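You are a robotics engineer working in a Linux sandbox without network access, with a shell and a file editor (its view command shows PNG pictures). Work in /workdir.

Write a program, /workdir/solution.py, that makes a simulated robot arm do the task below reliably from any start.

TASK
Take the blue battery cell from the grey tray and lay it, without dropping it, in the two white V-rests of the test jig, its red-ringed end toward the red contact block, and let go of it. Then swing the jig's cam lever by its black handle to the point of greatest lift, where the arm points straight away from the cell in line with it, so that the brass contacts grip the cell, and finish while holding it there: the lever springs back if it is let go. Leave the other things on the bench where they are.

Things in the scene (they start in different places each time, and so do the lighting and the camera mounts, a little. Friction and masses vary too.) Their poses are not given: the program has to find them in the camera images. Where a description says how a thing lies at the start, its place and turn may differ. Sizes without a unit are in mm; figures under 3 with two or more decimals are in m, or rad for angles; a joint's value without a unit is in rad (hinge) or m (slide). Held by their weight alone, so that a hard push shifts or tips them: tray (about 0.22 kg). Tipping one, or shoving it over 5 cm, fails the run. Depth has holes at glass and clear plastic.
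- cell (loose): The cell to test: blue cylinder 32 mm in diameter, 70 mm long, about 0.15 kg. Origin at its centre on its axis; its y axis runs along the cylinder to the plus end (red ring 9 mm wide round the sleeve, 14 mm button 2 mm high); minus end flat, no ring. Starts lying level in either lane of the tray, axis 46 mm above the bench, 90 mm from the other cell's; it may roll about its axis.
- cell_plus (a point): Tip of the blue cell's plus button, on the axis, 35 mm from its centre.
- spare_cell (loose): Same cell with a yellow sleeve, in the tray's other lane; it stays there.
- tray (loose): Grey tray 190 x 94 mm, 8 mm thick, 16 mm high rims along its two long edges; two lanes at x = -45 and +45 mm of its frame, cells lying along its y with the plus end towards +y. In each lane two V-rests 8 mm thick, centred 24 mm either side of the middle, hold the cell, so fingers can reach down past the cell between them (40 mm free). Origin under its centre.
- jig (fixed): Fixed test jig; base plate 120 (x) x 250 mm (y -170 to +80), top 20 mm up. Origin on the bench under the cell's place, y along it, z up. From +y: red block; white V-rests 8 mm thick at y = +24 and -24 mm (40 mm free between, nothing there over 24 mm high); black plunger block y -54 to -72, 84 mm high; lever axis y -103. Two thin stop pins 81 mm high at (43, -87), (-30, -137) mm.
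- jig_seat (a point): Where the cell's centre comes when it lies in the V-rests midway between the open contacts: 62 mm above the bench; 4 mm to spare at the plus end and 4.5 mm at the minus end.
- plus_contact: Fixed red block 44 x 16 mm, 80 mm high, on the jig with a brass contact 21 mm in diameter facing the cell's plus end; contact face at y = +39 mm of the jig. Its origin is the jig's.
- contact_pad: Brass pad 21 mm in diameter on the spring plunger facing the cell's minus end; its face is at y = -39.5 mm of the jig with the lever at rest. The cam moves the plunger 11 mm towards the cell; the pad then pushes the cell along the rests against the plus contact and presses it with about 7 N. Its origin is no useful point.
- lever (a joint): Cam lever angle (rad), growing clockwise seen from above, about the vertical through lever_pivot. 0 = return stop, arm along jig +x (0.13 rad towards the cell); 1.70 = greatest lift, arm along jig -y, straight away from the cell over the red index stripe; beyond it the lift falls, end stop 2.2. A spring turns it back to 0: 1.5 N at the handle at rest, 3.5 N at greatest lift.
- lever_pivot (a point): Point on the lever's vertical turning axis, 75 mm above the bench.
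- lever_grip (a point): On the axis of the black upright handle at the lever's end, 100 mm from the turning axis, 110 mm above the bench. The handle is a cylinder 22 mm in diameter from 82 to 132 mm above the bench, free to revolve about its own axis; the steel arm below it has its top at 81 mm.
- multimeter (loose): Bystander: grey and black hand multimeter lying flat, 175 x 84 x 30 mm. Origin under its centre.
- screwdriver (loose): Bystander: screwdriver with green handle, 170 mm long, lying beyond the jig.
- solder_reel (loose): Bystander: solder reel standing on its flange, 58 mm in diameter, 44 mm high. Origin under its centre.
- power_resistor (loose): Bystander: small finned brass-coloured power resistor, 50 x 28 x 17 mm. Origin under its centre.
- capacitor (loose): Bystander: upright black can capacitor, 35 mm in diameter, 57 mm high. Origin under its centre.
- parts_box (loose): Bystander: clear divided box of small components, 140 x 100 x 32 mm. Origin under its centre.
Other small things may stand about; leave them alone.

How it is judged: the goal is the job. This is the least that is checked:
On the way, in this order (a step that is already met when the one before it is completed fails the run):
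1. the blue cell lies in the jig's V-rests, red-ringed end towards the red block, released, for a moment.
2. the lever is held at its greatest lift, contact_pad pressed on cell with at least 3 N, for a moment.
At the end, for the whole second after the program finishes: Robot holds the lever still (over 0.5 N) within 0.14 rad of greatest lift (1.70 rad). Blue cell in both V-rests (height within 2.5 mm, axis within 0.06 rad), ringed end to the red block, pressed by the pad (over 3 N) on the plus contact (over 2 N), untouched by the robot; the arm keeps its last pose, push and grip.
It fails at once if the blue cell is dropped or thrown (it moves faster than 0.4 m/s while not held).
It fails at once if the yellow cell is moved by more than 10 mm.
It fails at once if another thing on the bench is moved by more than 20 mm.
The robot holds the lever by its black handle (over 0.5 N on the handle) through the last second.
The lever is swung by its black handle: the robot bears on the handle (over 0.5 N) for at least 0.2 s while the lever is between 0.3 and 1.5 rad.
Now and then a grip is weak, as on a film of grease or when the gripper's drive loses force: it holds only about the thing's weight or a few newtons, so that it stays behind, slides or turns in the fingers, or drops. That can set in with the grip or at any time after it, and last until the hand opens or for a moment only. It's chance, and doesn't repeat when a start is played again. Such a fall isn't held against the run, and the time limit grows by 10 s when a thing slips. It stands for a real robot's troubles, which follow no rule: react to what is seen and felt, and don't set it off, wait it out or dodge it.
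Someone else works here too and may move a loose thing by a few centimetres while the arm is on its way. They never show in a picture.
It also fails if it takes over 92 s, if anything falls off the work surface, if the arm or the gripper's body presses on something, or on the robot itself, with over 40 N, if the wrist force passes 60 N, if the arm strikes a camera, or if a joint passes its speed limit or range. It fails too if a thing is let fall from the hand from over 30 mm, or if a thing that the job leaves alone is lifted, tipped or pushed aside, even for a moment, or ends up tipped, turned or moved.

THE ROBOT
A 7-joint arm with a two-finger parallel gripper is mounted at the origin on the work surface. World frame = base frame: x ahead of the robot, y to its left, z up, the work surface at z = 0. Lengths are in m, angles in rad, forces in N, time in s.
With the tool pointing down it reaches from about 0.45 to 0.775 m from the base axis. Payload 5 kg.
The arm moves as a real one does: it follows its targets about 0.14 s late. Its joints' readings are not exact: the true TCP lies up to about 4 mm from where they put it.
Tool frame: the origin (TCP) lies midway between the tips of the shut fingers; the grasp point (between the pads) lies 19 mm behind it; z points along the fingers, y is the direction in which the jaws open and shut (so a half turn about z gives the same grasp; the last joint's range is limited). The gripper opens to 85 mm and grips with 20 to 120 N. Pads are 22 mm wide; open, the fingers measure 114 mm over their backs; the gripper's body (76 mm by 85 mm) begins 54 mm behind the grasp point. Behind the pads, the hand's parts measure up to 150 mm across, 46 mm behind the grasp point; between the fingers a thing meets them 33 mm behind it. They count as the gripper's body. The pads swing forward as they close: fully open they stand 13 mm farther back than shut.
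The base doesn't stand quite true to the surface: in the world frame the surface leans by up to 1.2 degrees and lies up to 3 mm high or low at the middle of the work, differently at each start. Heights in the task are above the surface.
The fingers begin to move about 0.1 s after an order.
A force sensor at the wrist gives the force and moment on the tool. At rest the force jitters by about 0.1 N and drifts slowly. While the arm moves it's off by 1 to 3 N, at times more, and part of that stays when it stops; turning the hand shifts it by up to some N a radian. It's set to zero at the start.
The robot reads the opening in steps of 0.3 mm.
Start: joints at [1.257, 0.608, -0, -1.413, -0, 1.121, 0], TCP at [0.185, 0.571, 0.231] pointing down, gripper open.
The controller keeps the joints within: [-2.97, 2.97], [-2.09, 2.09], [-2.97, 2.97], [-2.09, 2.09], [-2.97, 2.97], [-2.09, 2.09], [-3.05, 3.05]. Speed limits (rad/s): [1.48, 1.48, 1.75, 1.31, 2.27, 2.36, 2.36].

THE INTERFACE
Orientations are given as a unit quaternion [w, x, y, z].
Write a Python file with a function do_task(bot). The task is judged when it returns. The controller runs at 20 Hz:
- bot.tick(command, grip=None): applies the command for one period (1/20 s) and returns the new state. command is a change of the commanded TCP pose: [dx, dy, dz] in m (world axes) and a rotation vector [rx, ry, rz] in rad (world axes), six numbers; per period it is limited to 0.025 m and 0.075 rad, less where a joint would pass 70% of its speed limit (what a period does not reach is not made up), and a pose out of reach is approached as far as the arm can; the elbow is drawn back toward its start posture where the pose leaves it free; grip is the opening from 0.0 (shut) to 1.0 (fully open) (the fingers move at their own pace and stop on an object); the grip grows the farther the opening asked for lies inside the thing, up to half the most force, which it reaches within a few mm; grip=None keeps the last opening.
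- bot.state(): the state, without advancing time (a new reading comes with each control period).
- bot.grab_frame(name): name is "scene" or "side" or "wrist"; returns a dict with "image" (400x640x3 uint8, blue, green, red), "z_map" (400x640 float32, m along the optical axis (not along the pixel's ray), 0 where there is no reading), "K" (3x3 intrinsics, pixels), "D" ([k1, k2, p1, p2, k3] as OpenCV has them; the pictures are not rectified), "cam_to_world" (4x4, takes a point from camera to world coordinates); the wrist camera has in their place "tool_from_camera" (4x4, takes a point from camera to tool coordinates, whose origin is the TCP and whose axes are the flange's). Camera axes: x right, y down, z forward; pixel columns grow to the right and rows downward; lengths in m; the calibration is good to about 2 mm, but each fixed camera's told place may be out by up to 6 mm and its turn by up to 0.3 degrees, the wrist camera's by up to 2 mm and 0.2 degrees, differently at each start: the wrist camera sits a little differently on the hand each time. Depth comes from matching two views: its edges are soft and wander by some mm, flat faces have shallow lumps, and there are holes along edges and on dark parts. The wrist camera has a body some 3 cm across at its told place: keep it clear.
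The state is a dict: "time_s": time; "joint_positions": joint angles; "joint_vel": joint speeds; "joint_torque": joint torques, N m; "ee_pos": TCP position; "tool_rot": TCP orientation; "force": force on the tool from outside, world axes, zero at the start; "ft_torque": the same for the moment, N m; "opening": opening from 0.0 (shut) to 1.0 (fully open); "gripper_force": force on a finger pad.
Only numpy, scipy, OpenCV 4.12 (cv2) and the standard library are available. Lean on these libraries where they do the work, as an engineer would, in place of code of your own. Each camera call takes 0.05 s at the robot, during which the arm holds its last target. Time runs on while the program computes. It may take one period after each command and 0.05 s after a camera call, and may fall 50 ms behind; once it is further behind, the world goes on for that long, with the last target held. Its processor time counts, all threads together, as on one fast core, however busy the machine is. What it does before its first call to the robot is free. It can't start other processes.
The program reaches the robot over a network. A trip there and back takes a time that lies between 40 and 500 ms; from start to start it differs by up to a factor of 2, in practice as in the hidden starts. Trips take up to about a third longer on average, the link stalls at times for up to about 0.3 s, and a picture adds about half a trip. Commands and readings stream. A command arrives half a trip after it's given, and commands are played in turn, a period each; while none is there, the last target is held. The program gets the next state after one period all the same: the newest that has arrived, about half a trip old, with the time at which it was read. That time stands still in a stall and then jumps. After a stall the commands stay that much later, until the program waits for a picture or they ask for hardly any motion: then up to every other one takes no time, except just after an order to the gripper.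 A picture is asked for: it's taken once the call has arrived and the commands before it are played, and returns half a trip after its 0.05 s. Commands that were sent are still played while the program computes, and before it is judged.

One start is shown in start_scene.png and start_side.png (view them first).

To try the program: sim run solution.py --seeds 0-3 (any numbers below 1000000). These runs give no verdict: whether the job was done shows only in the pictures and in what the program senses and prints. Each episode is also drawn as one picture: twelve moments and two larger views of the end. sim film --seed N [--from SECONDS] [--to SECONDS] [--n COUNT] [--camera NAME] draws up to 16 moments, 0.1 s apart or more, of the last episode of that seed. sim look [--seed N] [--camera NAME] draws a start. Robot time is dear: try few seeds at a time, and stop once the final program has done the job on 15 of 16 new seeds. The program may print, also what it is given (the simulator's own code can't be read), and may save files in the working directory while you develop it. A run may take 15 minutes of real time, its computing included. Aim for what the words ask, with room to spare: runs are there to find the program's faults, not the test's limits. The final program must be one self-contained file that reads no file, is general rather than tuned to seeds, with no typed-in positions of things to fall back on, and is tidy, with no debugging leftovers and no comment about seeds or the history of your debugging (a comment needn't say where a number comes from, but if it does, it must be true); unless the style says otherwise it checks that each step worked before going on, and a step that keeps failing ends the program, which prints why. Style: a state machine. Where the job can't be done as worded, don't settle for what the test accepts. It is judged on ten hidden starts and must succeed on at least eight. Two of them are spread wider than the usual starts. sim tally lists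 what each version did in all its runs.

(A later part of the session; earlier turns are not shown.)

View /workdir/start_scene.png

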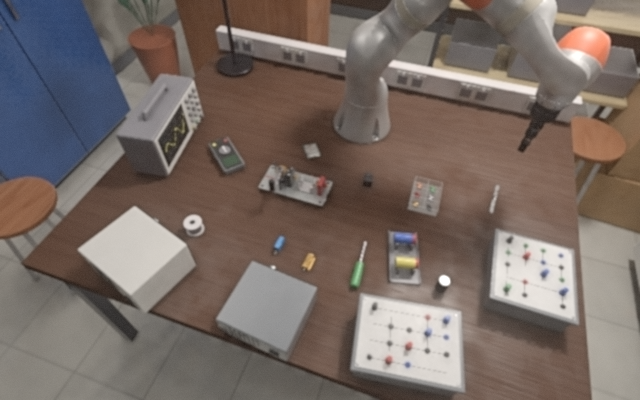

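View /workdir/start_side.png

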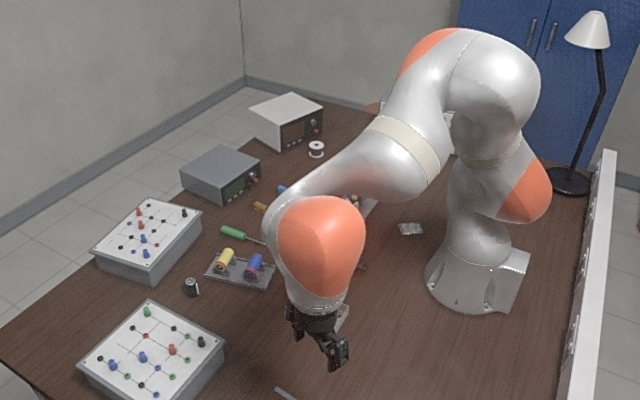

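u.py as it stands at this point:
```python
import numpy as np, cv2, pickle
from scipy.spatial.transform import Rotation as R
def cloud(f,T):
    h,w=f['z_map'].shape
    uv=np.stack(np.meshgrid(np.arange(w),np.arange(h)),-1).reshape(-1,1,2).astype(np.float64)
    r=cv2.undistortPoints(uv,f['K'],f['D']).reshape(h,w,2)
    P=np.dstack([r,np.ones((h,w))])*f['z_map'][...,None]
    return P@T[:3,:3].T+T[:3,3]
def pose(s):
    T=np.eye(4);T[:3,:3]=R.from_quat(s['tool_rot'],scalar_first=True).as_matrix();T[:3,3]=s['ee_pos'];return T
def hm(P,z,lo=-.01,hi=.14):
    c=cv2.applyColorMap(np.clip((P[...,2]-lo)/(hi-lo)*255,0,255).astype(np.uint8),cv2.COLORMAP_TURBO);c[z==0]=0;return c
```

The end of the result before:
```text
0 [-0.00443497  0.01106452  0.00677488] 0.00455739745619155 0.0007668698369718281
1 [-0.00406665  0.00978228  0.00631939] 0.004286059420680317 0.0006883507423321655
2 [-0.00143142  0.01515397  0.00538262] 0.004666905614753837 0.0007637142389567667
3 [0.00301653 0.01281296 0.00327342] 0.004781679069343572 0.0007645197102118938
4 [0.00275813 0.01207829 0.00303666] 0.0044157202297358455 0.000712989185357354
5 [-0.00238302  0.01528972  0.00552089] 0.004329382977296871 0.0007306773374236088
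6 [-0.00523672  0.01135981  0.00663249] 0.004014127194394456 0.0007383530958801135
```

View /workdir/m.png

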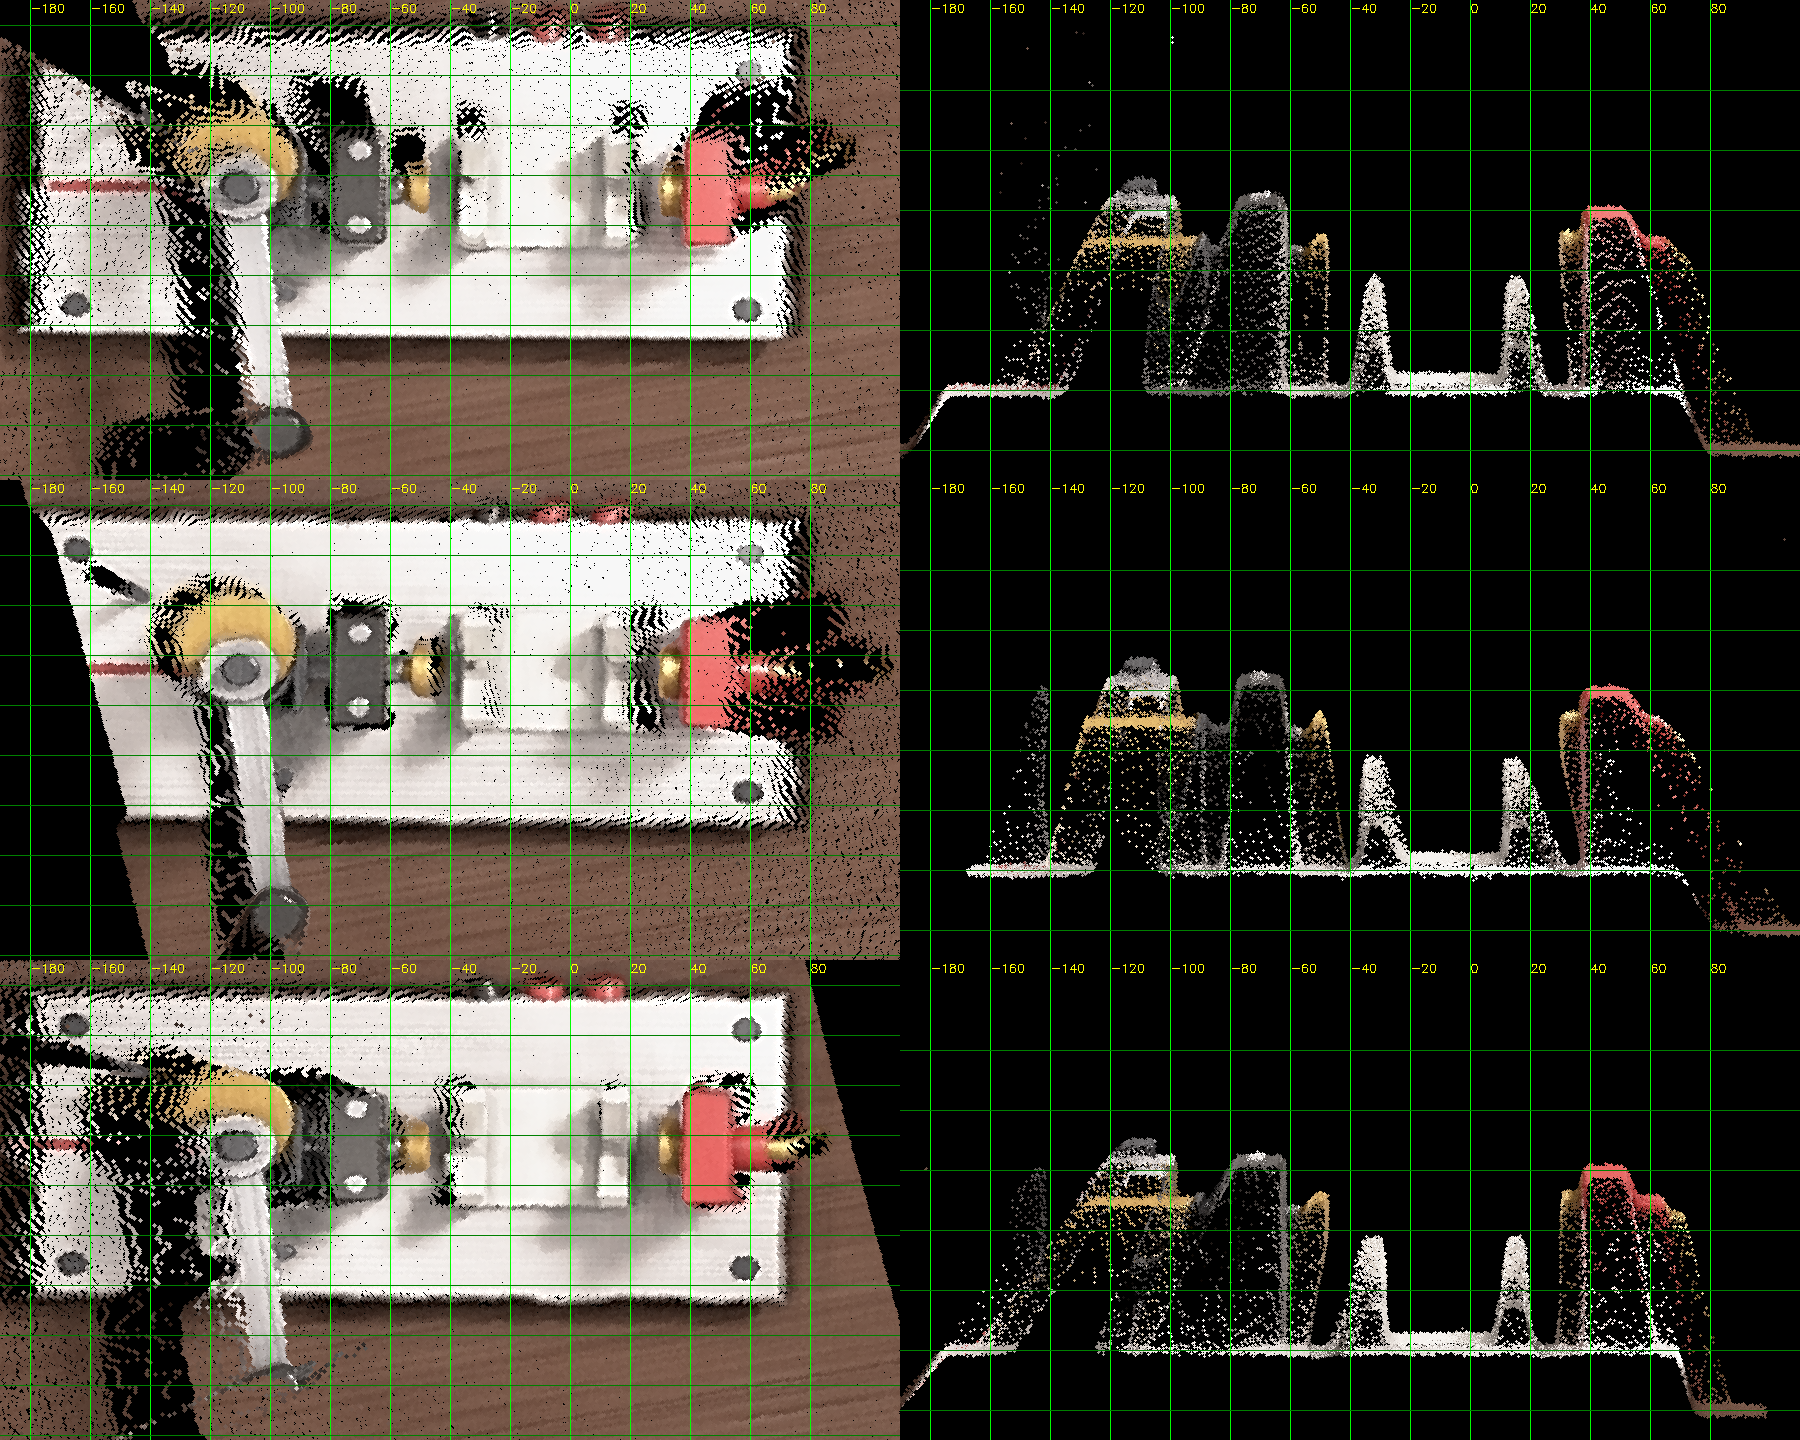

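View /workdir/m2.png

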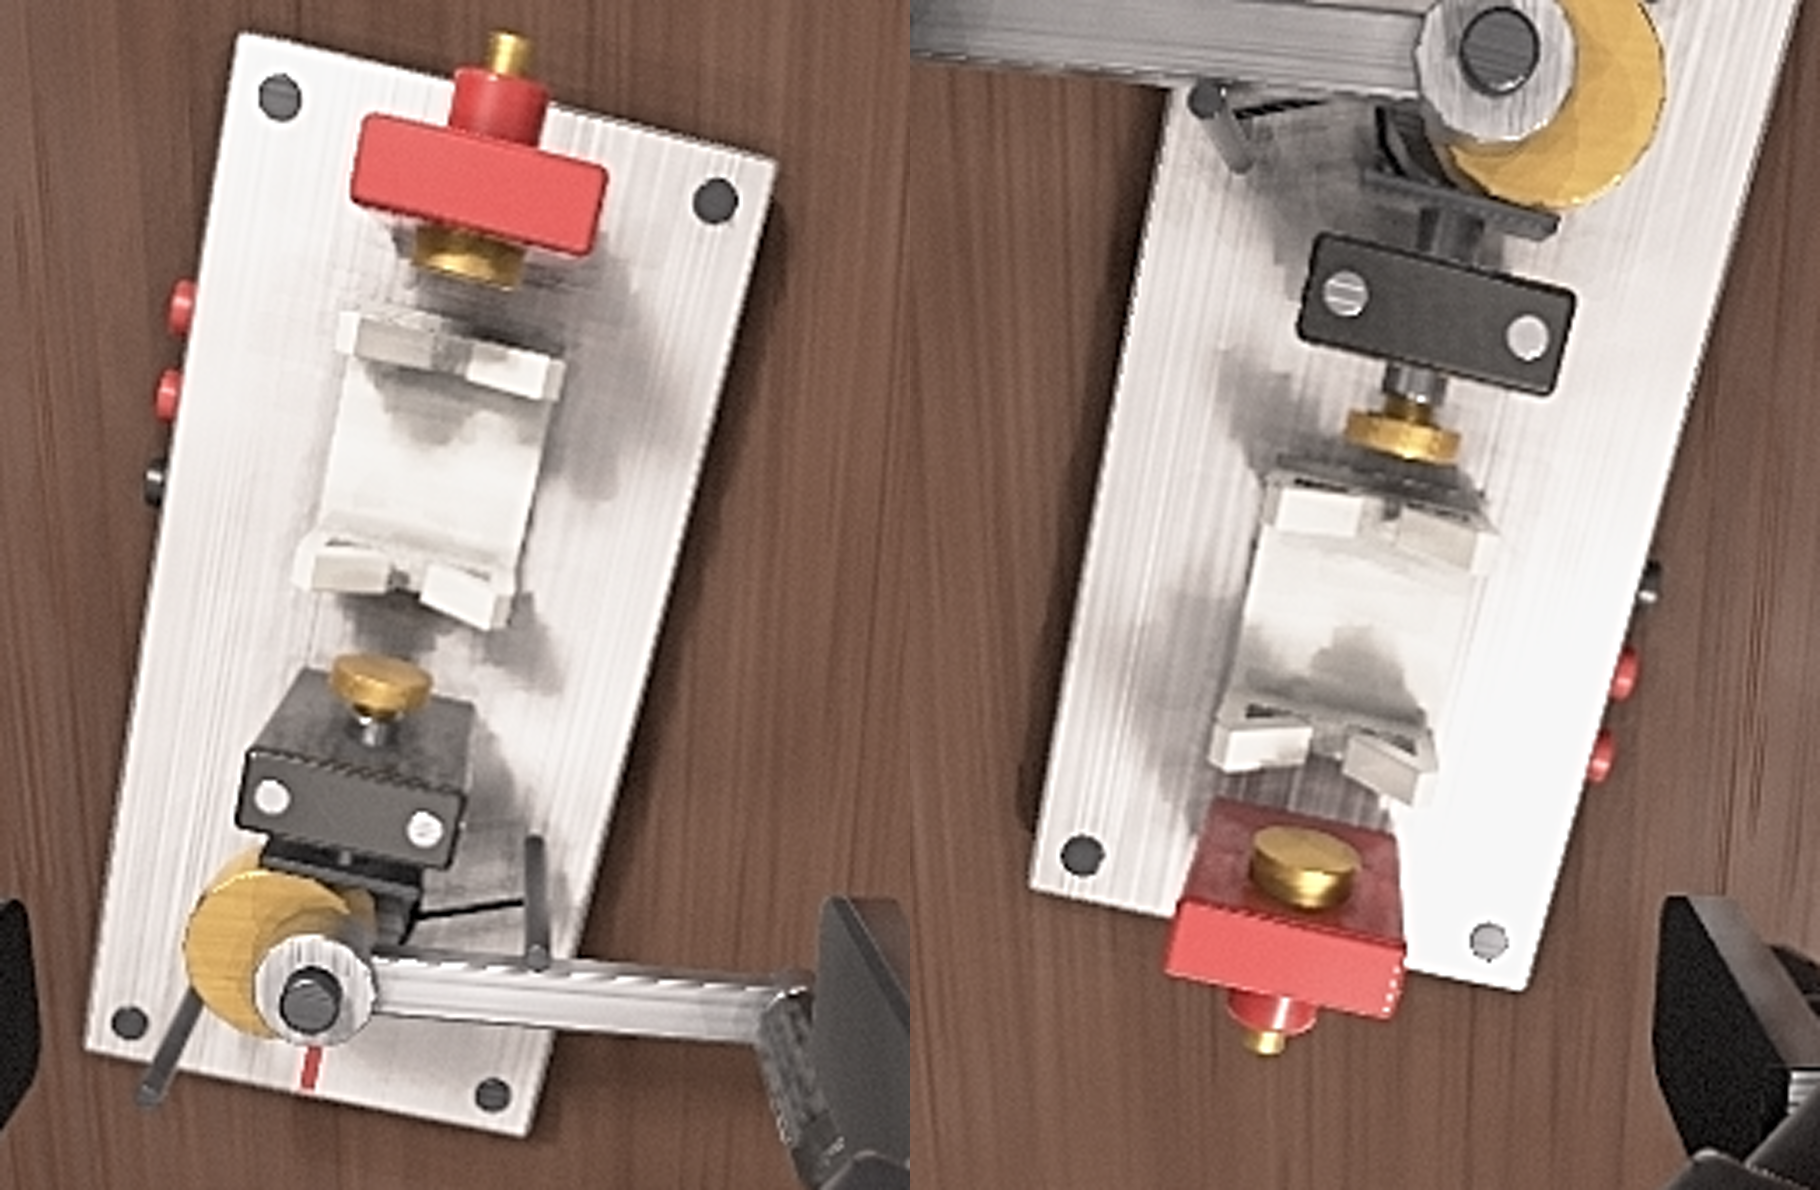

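```bash
cd /workdir; cat > per.py <<'E'
from dataclasses import dataclass

import cv2
import numpy as np
from scipy import ndimage
from scipy.optimize import least_squares
from scipy.spatial.transform import Rotation

UP = np.array([0.0, 0.0, 1.0])

# Cell (m). Its axis points to the plus end.
CELL_RADIUS = 0.016
CELL_HALF = 0.035
RING_EDGE = 0.023           # from the centre to where the blue sleeve meets the red ring

# Jig, in its own frame (m, rad). Boxes are (x0, x1, y0, y1, top).
PLATE = (-0.060, 0.060, -0.170, 0.080, 0.020)
RED_BLOCK = (-0.022, 0.022, 0.045, 0.061, 0.080)
PLUNGER_BLOCK = (-0.023, 0.023, -0.072, -0.054, 0.084)
V_RESTS = [(-0.022, 0.022, y - 0.004, y + 0.004, 0.050) for y in (-0.024, 0.024)]
CAM = (-0.022, 0.014, -0.122, -0.080, 0.075)
SEAT = np.array([0.0, 0.0, 0.062])
PIVOT = np.array([0.0, -0.103, 0.0])
LEVER_LENGTH = 0.100
LEVER_REST = 0.13           # bearing of the arm at its return stop
LEVER_GOAL = 1.70
ARM_TOP = 0.081
HANDLE_TOP = 0.132
HANDLE_WIDTH = 0.022


def unit(v):
    return v / np.linalg.norm(v)


def wrap(angle):
    return (angle + np.pi) % (2 * np.pi) - np.pi


def bearing(v):
    return np.arctan2(v[1], v[0])


@dataclass
class Pose:
    """A frame: its origin and its axes (columns) in the parent frame."""
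    p: np.ndarray
    R: np.ndarray

    def world(self, local):
        return np.asarray(local) @ self.R.T + self.p

    def local(self, world):
        return (np.asarray(world) - self.p) @ self.R


@dataclass
class Cell:
    centre: np.ndarray
    axis: np.ndarray

    def seen_from(self, frame):
        return Cell(frame.local(self.centre), self.axis @ frame.R)


class Bench:
    """The work surface as a plane z = a x + b y + c, fitted to a point cloud."""

    def __init__(self, points):
        points = points[np.abs(points[:, 2]) < 0.03]
        points = points[::max(1, len(points) // 5000)]
        rows = np.c_[points[:, :2], np.ones(len(points))]
        self.coef = np.array([0.0, 0.0, np.median(points[:, 2])])
        for band in (0.010, 0.007, 0.005, 0.004, 0.003):
            near = np.abs(rows @ self.coef - points[:, 2]) < band
            self.coef = np.linalg.lstsq(rows[near], points[near, 2], rcond=None)[0]
        self.normal = unit(np.r_[-self.coef[:2], 1.0])

    def height(self, points):
        return points[..., 2] - points[..., :2] @ self.coef[:2] - self.coef[2]

    def frame(self, xy, yaw):
        y = unit(np.cross(self.normal, [np.cos(yaw), np.sin(yaw), 0.0]))
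        return Pose(np.r_[xy, self.coef @ np.r_[xy, 1.0]], np.c_[np.cross(y, self.normal), y, self.normal])


def pixel_rays(frame):
    """Undistorted ray (x, y, 1) of every pixel, in camera axes."""
    rows, cols = frame["z_map"].shape
    step = 8
    u, v = np.meshgrid(np.arange(0, cols + step, step), np.arange(0, rows + step, step))
    coarse = cv2.undistortPoints(np.dstack([u, v]).reshape(-1, 1, 2).astype(np.float32), frame["K"], frame["D"])
    at = np.meshgrid(np.arange(cols, dtype=np.float32) / step, np.arange(rows, dtype=np.float32) / step)
    xy = cv2.remap(coarse.reshape(*u.shape, 2), *at, cv2.INTER_LINEAR)
    return np.dstack([xy, np.ones((rows, cols), np.float32)])


class View:
    """One picture with its point cloud in world coordinates and its colour masks."""

    def __init__(self, frame, tool=None):
        self.tool = tool
        self.image, self.depth = frame["image"], frame["z_map"]
        self.K, self.D = frame["K"], frame["D"]
        if tool is None:
            mount = frame["cam_to_world"]
            self.camera = Pose(mount[:3, 3], mount[:3, :3])
        else:
            mount = frame["tool_from_camera"]
            self.camera = Pose(tool.world(mount[:3, 3]), tool.R @ mount[:3, :3])
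        self.rays = cv2.transform(pixel_rays(frame), self.camera.R)
        self.points = self.rays * self.depth[..., None] + self.camera.p.astype(np.float32)
        self.valid = self.depth > 0
        hsv = cv2.cvtColor(self.image, cv2.COLOR_BGR2HSV)
        self.blue = cv2.inRange(hsv, (108, 70, 40), (130, 255, 255)) > 0
        self.red = (cv2.inRange(hsv, (165, 70, 50), (180, 255, 255)) | cv2.inRange(hsv, (0, 90, 50), (4, 255, 255))) > 0

    def within_reach(self):
        x, y = self.points[..., 0], self.points[..., 1]
        radius = np.hypot(x, y)
        return self.valid & (x > 0.1) & (radius > 0.25) & (radius < 0.9)

    def bench(self):
        return Bench(self.points[self.within_reach()])

    def project(self, points):
        """Pixel coordinates and depths of world points."""
        local = self.camera.local(points.reshape(-1, 3))
        pixels = cv2.projectPoints(local, np.zeros(3), np.zeros(3), self.K, self.D)[0]
        return pixels.reshape(*points.shape[:-1], 2).astype(np.float32), local[:, 2].reshape(points.shape[:-1])


def handle_in_jig(angle, height):
    heading = LEVER_REST - angle
    return PIVOT + [LEVER_LENGTH * np.cos(heading), LEVER_LENGTH * np.sin(heading), height]


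def jig_heights(x, y):
    """Height of the empty jig, lever at rest, at points of its own frame."""
    height = np.zeros_like(x)
    for x0, x1, y0, y1, top in (PLATE, *V_RESTS, CAM, RED_BLOCK, PLUNGER_BLOCK):
        height[(x > x0) & (x < x1) & (y > y0) & (y < y1)] = top
    dx, dy = x - PIVOT[0], y - PIVOT[1]
    along = dx * np.cos(LEVER_REST) + dy * np.sin(LEVER_REST)
    across = dy * np.cos(LEVER_REST) - dx * np.sin(LEVER_REST)
    height[(along > -0.01) & (along < LEVER_LENGTH) & (np.abs(across) < 0.007)] = ARM_TOP
    height[np.hypot(along - LEVER_LENGTH, across) < HANDLE_WIDTH / 2] = HANDLE_TOP
    return height


def match_jig(view, bench, around, span, yaws, grid):
    """Correlate the jig's shape with a height map of the view. Returns (pose, score)."""
    heights = bench.height(view.points)
    low = view.valid & (heights < 0.14)
    corner = np.asarray(around) - span
    size = int(2 * span / grid)
    index = np.rint((view.points[low][:, :2] - corner) / grid).astype(int)
    inside = ((index >= 0) & (index < size)).all(axis=1)
    relief = np.full((size, size), -1.0, np.float32)
    np.maximum.at(relief, tuple(index[inside].T), heights[low][inside])
    nearest = ndimage.distance_transform_edt(relief < -0.5, return_distances=False, return_indices=True)
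    relief = np.sqrt(np.clip(relief[tuple(nearest)], 0.004, None))

    half = int(0.15 / grid)
    gx, gy = np.mgrid[-half:half + 1, -half:half + 1] * grid
    middle = (PLATE[2] + PLATE[3]) / 2
    best = (-1.0, None, None)
    for yaw in yaws:
        x = gx * np.cos(yaw) + gy * np.sin(yaw)
        y = gy * np.cos(yaw) - gx * np.sin(yaw) + middle
        model = np.sqrt(np.clip(jig_heights(x, y), 0.004, None)).astype(np.float32)
        _, score, _, (j, i) = cv2.minMaxLoc(cv2.matchTemplate(relief, model, cv2.TM_CCOEFF_NORMED))
        if score > best[0]:
            best = (score, corner + (np.array([i, j]) + half) * grid, yaw)
    score, xy, yaw = best
    return bench.frame(xy - middle * np.array([-np.sin(yaw), np.cos(yaw)]), yaw), score


def jig_outline():
    """Points on the top edges of the plate and the two blocks, with their outward normals."""
    points, normals = [], []
    for (x0, x1, y0, y1, top), pitch in ((PLATE, 0.004), (RED_BLOCK, 0.0015), (PLUNGER_BLOCK, 0.003)):
        for x in np.arange(x0 + 0.003, x1 - 0.003, pitch):
            points += [(x, y0, top), (x, y1, top)]
            normals += [(0, -1, 0), (0, 1, 0)]
        for y in np.arange(y0 + 0.003, y1 - 0.003, pitch):
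            points += [(x0, y, top), (x1, y, top)]
            normals += [(-1, 0, 0), (1, 0, 0)]
    return np.array(points), np.array(normals, float)


def refine_jig(view, bench, jig):
    """Pull the jig's outline onto the picture's colour edges. None if too few of them agree."""
    points, normals = jig_outline()
    image = cv2.GaussianBlur(view.image.astype(np.float32), (0, 0), 0.8)
    closest = cv2.erode(np.where(view.valid, view.depth, np.float32(9)), np.ones((5, 5), np.uint8))
    jig = bench.frame(jig.p[:2], bearing(jig.R[:, 0]))
    for reach in (0.006, 0.003, 0.002):
        offsets = np.linspace(-reach, reach, 41)
        pixels, depths = view.project(jig.world(points[:, None] + offsets[:, None] * normals[:, None]))
        in_front = cv2.remap(closest, pixels, None, cv2.INTER_NEAREST)
        visible = (in_front > depths - 0.015).all(axis=1)
        # A top edge is a clean silhouette only where the face below it is hidden.
        visible &= ((jig.local(view.camera.p) - points) * normals).sum(axis=1) < 0.015
        profile = cv2.remap(image, pixels, None, cv2.INTER_CUBIC)
        slope = np.linalg.norm(profile[:, 4:] - profile[:, :-4], axis=2)
        shift = offsets[2:-2][slope.argmax(axis=1)][visible]
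        p, n = points[visible], normals[visible]
        rows = np.c_[n[:, :2], p[:, 0] * n[:, 1] - p[:, 1] * n[:, 0]]
        if len(rows) < 40:
            return None
        fit = least_squares(lambda d: rows @ d - shift, np.zeros(3), jac=lambda d: rows, loss="soft_l1", f_scale=0.0003)
        jig = bench.frame(jig.world([fit.x[0], fit.x[1], 0.0])[:2], bearing(jig.R[:, 0]) + fit.x[2])
    agree = np.abs(fit.fun) < 0.001
    global DBG; DBG=(len(rows),agree.mean().round(2),(agree@np.abs(n[:,:2])),jig.world(p+shift[:,None]*n),p,n,fit.fun)
    return jig if agree.mean() > 0.6 and (agree @ np.abs(n[:, :2])).min() >= 12 else None


def blobs(mask, least):
    """Masks of the connected regions of at least that many pixels, largest first."""
    _, labels, stats, _ = cv2.connectedComponentsWithStats(mask.astype(np.uint8))
    areas = stats[1:, cv2.CC_STAT_AREA]
    return [labels == k + 1 for k in np.argsort(-areas)[:4] if areas[k] >= least]


def spot_cell(view, bench):
    """Rough place of the blue cell in a fixed camera's view, or None."""
    heights = bench.height(view.points)
    for blob in blobs(view.blue & view.within_reach() & (heights > 0.005) & (heights < 0.12), 35):
        ring = view.red & view.valid & ndimage.binary_dilation(blob, iterations=3)
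        centre = np.median(view.points[blob], axis=0)
        if ring.sum() >= 3:
            return Cell(centre, unit((np.median(view.points[ring], axis=0) - centre) * [1, 1, 0]))
    return None


def fit_cell(view):
    """Pose of the blue cell in a wrist view, or None."""
    for blob in blobs(view.blue, 400):
        cell = fit_sleeve(view, blob)
        if cell is not None:
            return cell
    return None


def fit_sleeve(view, blob):
    """Fit the cell's cylinder to a blue region; the red ring gives its sense and its place along the axis."""
    kernel = np.ones((3, 3), np.uint8)
    region = blob.astype(np.uint8)
    core = (cv2.erode(region, kernel, iterations=3) > 0) & view.valid
    if core.sum() < 150:
        return None
    points = view.points[core][::max(1, core.sum() // 600)].astype(float)
    middle = np.median(points, axis=0)
    sight = unit(middle - view.camera.p)
    border = (cv2.dilate(region, kernel, iterations=2) > 0) & view.red
    if border.sum() < 15:
        return None
    start = middle + 0.8 * CELL_RADIUS * sight

    def solve(guess):
        side = unit(np.cross(guess, sight))
        basis = np.array([side, np.cross(guess, side)])

        def line(d):
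            return start + d[:2] @ basis, unit(guess + d[2:] @ basis)

        def misfit(d):
            origin, axis = line(d)
            return np.linalg.norm(np.cross(points - origin, axis), axis=1) - CELL_RADIUS

        fit = least_squares(misfit, np.zeros(4), loss="soft_l1", f_scale=0.001, x_scale=[1, 1, 30, 30], max_nfev=25)
        return fit.cost, np.median(np.abs(fit.fun)), *line(fit.x)

    _, error, origin, axis = min(map(solve, np.linalg.svd(points - middle, full_matrices=False)[2][:2]), key=lambda s: s[0])
    if error > 0.0012:
        return None

    def along(mask):
        """Axial coordinates at which these pixels' rays meet the middle of the sleeve."""
        rays = view.rays[mask].astype(float)
        d, m = np.cross(rays, axis), np.cross(view.camera.p - origin, axis)
        dd, dm = (d * d).sum(axis=1), d @ m
        miss = m @ m - dm * dm / dd
        hit = miss < (0.7 * CELL_RADIUS) ** 2
        t = -dm[hit] / dd[hit] - np.sqrt((CELL_RADIUS ** 2 - miss[hit]) / dd[hit])
        return (view.camera.p - origin + t[:, None] * rays[hit]) @ axis

    on_sleeve = np.abs(np.linalg.norm(np.cross(view.points[border] - origin, axis), axis=1) - CELL_RADIUS) < 0.005
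    border[border] = on_sleeve
    ring = along(border)
    inner = along(blob & (cv2.dilate(border.astype(np.uint8), kernel, iterations=2) > 0))
    if min(len(ring), len(inner)) < 8:
        return None
    edge = (np.median(ring) + np.median(inner)) / 2
    sleeve = along(blob)
    sense = np.sign(edge - np.median(sleeve))
    global DBG; DBG=(error,np.percentile((sleeve-edge)*sense,[.5,99.5]),np.percentile((along(view.red&(cv2.dilate(region,kernel,iterations=40)>0))-edge)*sense,[1,50,99]))
    return Cell(origin + (edge - sense * RING_EDGE) * axis, sense * axis)
E
cat > a2.py <<'E'
from u import *
import per,time
from per import *
np.set_printoptions(precision=4,suppress=True)
cv2.setNumThreads(1)
fr,log=pickle.load(open('d/ex1_5186.pkl','rb'))
def mk(f):
    if f['name']!='wrist': return View(f)
    T=pose(f['s']);return View(f,Pose(T[:3,3],T[:3,:3]))
t=time.time();v=mk(fr[0]);b=v.bench();print(time.time()-t)
j0,sc=match_jig(v,b,(.55,0),.55,np.arange(-np.pi,np.pi,.1),.005);print(time.time()-t,j0.p,bearing(j0.R[:,0]),sc,spot_cell(v,b))
ims=[]
for f in fr[1:8]:
    t=time.time();v=mk(f);b=v.bench();c=fit_cell(v);im=cv2.resize(f['image'],None,fx=2,fy=2,interpolation=cv2.INTER_CUBIC)
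    if c:
        print(c,b.height(c.centre),per.DBG,time.time()-t)
        s=unit(np.cross(c.axis,UP));u=np.cross(s,c.axis)
        for y in(-.035,.023,.033):
            for a in np.arange(0,6.28,.2):
                p=v.project((c.centre+y*c.axis+.016*(np.cos(a)*s+np.sin(a)*u))[None])[0][0];cv2.circle(im,(int(p[0]*2+1),int(p[1]*2+1)),1,(0,255,0),-1)
    else:
        y0=bearing(j0.R[:,0]);j,sc=match_jig(v,b,j0.world([0,-.045,0])[:2],.18,y0+np.arange(-.15,.16,.025),.0025);print('m',j.p,bearing(j.R[:,0]),sc,time.time()-t)
        j=refine_jig(v,b,j);print('   r',j.world(SEAT),bearing(j.R[:,0]),per.DBG[:3],time.time()-t)
        _,_,_,w,p,n,r=per.DBG
        for top in(.02,.08,.084):
            print('      ',top,[np.round(-1000*np.median(r[m]),2) if (m:=(p[:,2]==top)&(n@d>.5)).any() else None for d in([1,0,0],[-1,0,0],[0,1,0],[0,-1,0])])
        for p in v.project(w)[0]: cv2.circle(im,(int(p[0]*2+1),int(p[1]*2+1)),1,(0,255,0),-1)
    ims.append(im[:700,300:1100])
cv2.imwrite('m.png',np.vstack([np.hstack(ims[:2]),np.hstack([ims[2],ims[6]])]))
E
python3 a2.py
```

View /workdir/m.png

```text
0.08066701889038086
0.3190135955810547 [0.4658 0.0237 0.0069] -0.24149382154402013 0.8505780100822449 Cell(centre=array([0.5197, 0.2851, 0.0627], dtype=float32), axis=array([-0.1033,  0.9947,  0.    ]))
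Cell(centre=array([0.521 , 0.2859, 0.0528]), axis=array([-0.0671,  0.9976,  0.0141])) 0.045119129406726945 (np.float64(0.00045128065635699835), array([-0.0582, -0.0009]), array([-0.0492,  0.0051,  0.0098])) 0.14250469207763672
Cell(centre=array([0.521 , 0.2854, 0.052 ]), axis=array([-0.0576,  0.9983,  0.0125])) 0.04499758298707893 (np.float64(0.00038036355311184614), array([-0.0571, -0.0007]), array([0.0004, 0.0049, 0.0095])) 0.1423792839050293
m [0.4733 0.0237 0.0051] -0.24142108716276542 0.761640727519989 0.17161250114440918
   r [0.4731 0.0242 0.0671] -0.22055923893837825 (146, np.float64(0.78), array([60., 54.])) 0.20837736129760742
       0.02 [None, np.float64(0.03), np.float64(-1.8), np.float64(-0.81)]
       0.08 [None, np.float64(-0.04), np.float64(0.4), None]
       0.084 [None, np.float64(-0.86), None, np.float64(0.44)]
m [0.4722 0.024  0.005 ] -0.21649526768167335 0.8195794224739075 0.14862918853759766
   r [0.4725 0.0232 0.067 ] -0.21653257445603027 (197, np.float64(0.62), array([74., 48.])) 0.18216395378112793
       0.02 [np.float64(-1.48), np.float64(-0.61), np.float64(-1.41), None]
       0.08 [np.float64(-0.36), np.float64(-0.94), np.float64(-0.01), None]
       0.084 [np.float64(-1.79), np.float64(-1.16), np.float64(-0.06), np.float64(-1.33)]
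m [0.4697 0.024  0.0046] -0.21649545463190223 0.6965776085853577 0.15975046157836914
Traceback (most recent call last):
  File "/workdir/a2.py", line 23, in <module>
    j=refine_jig(v,b,j);print('   r',j.world(SEAT),bearing(j.R[:,0]),per.DBG[:3],time.time()-t)
                                     ^^^^^^^
AttributeError: 'NoneType' object has no attribute 'world'
```

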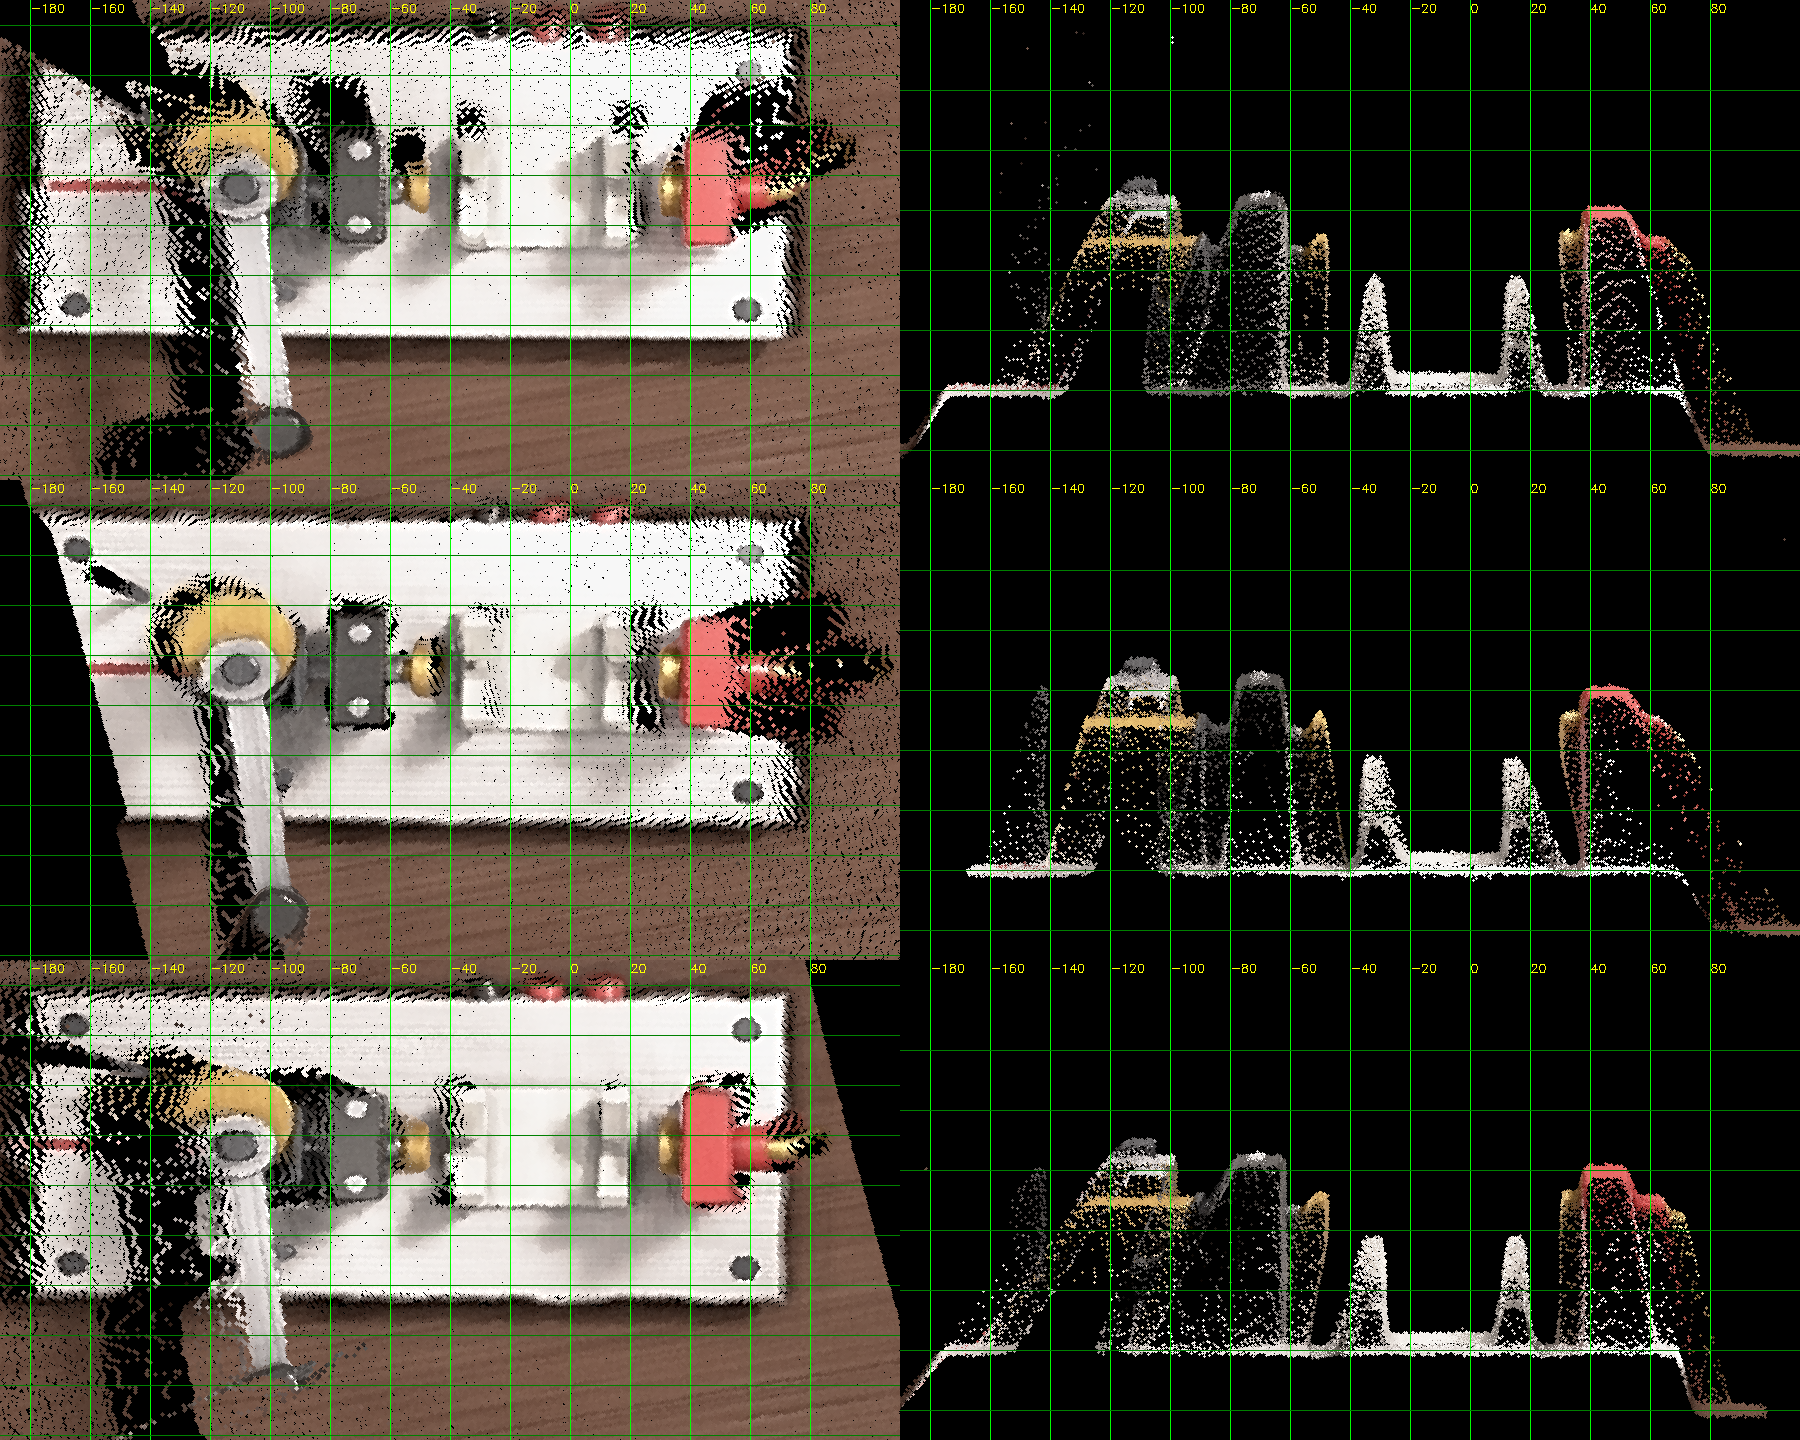

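```bash
cd /workdir; sed -i 's/PLUNGER_BLOCK = (-0.023, 0.023/PLUNGER_BLOCK = (-0.022, 0.022/; s/agree.mean() > 0.6/agree.mean() > 0.3/' per.py
cat >> a2.py <<'E'
E
sed -i 's/^        for p in v.project(w)\[0\]/        cam=j.local(v.camera.p);rows=np.c_[n[:,:2],p[:,0]*n[:,1]-p[:,1]*n[:,0],((p-cam)*n).sum(1),p[:,2]==.02,p[:,2]>.02];ft=least_squares(lambda d:rows@d+r,np.zeros(6),loss="soft_l1",f_scale=.0003);print("   fit",ft.x*1000,np.median(abs(ft.fun))*1000,cam)\n&/' a2.py; python3 a2.py
```

View /workdir/m.png

```text
0.08073115348815918
0.30027103424072266 [0.4658 0.0237 0.0069] -0.24149382154402013 0.8505780100822449 Cell(centre=array([0.5197, 0.2851, 0.0627], dtype=float32), axis=array([-0.1033,  0.9947,  0.    ]))
Cell(centre=array([0.521 , 0.2859, 0.0528]), axis=array([-0.0671,  0.9976,  0.0141])) 0.045119129406726945 (np.float64(0.00045128065635699835), array([-0.0582, -0.0009]), array([-0.0492,  0.0051,  0.0098])) 0.13752150535583496
Cell(centre=array([0.521 , 0.2854, 0.052 ]), axis=array([-0.0576,  0.9983,  0.0125])) 0.04499758298707893 (np.float64(0.00038036355311184614), array([-0.0571, -0.0007]), array([0.0004, 0.0049, 0.0095])) 0.14034414291381836
m [0.4733 0.0237 0.0051] -0.24142108716276542 0.7611050605773926 0.173051118850708
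   r [0.4731 0.0243 0.0671] -0.2214759767446 (146, np.float64(0.77), array([63., 50.])) 0.2136695384979248
       0.02 [None, np.float64(-0.02), np.float64(-1.76), np.float64(-0.74)]
       0.08 [None, np.float64(-0.03), np.float64(0.29), None]
       0.084 [None, np.float64(0.07), None, np.float64(0.26)]
   fit [-1.0279 -0.4545 -0.738  -0.154  -1.1313 -0.2028] 0.23268557396576836 [ 0.0765 -0.012   0.3577]
m [0.4722 0.024  0.005 ] -0.21649526768167335 0.8193312883377075 0.15459394454956055
   r [0.4725 0.0232 0.067 ] -0.21665146719681527 (195, np.float64(0.68), array([84., 49.])) 0.19208192825317383
       0.02 [np.float64(-1.4), np.float64(-0.61), np.float64(-1.51), None]
       0.08 [np.float64(-0.3), np.float64(-0.9), np.float64(-0.01), None]
       0.084 [np.float64(-1.03), np.float64(-0.07), np.float64(0.08), np.float64(-0.78)]
   fit [-0.2684  0.4278 -3.947  -2.0357 -0.9404 -0.3639] 0.20980437355090403 [ 0.0113 -0.0619  0.358 ]
m [0.4697 0.024  0.0046] -0.21649545463190223 0.6957922577857971 0.1665327548980713
   r [0.472  0.0229 0.0666] -0.21494452390413404 (184, np.float64(0.56), array([57., 46.])) 0.20880651473999023
       0.02 [np.float64(-1.58), np.float64(-0.71), np.float64(-1.67), None]
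       0.08 [np.float64(-0.97), np.float64(-0.93), np.float64(-0.06), None]
       0.084 [np.float64(-1.31), np.float64(0.01), np.float64(0.14), np.float64(-0.95)]
   fit [-0.2612  0.4854 -5.9041 -2.1008 -1.0917 -0.4333] 0.16736390585458485 [ 0.0095 -0.0527  0.2982]
m [0.4733 0.0237 0.0048] -0.24140923282449778 0.716913640499115 0.15500617027282715
   r [0.4728 0.0228 0.0668] -0.22245149812195605 (151, np.float64(0.72), array([67., 42.])) 0.19007086753845215
       0.02 [None, np.float64(-0.03), np.float64(-1.67), np.float64(-1.79)]
       0.08 [None, np.float64(0.06), np.float64(-0.31), None]
       0.084 [None, np.float64(-0.02), np.float64(0.0), np.float64(-0.6)]
   fit [-1.4928  0.2526 -1.2278 -4.339  -0.9857 -0.3465] 0.2053929928703879 [ 0.0853 -0.0499  0.3187]
m [0.4708 0.0237 0.0044] -0.24141782348467294 0.7430644035339355 0.14995479583740234
   r [0.4715 0.0237 0.0664] -0.2174328564812343 (251, np.float64(0.46), array([63., 52.])) 0.18426966667175293
       0.02 [np.float64(-1.45), np.float64(-0.81), np.float64(-1.8), np.float64(-1.31)]
       0.08 [np.float64(-0.23), np.float64(-0.37), np.float64(-0.41), np.float64(-0.0)]
       0.084 [np.float64(-1.22), np.float64(-0.08), None, np.float64(-0.79)]
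   fit [-0.2067 -0.1829 -3.2188 -2.2349 -1.0662 -0.3508] 0.22974487254705678 [0.0117 0.0302 0.3176]
```

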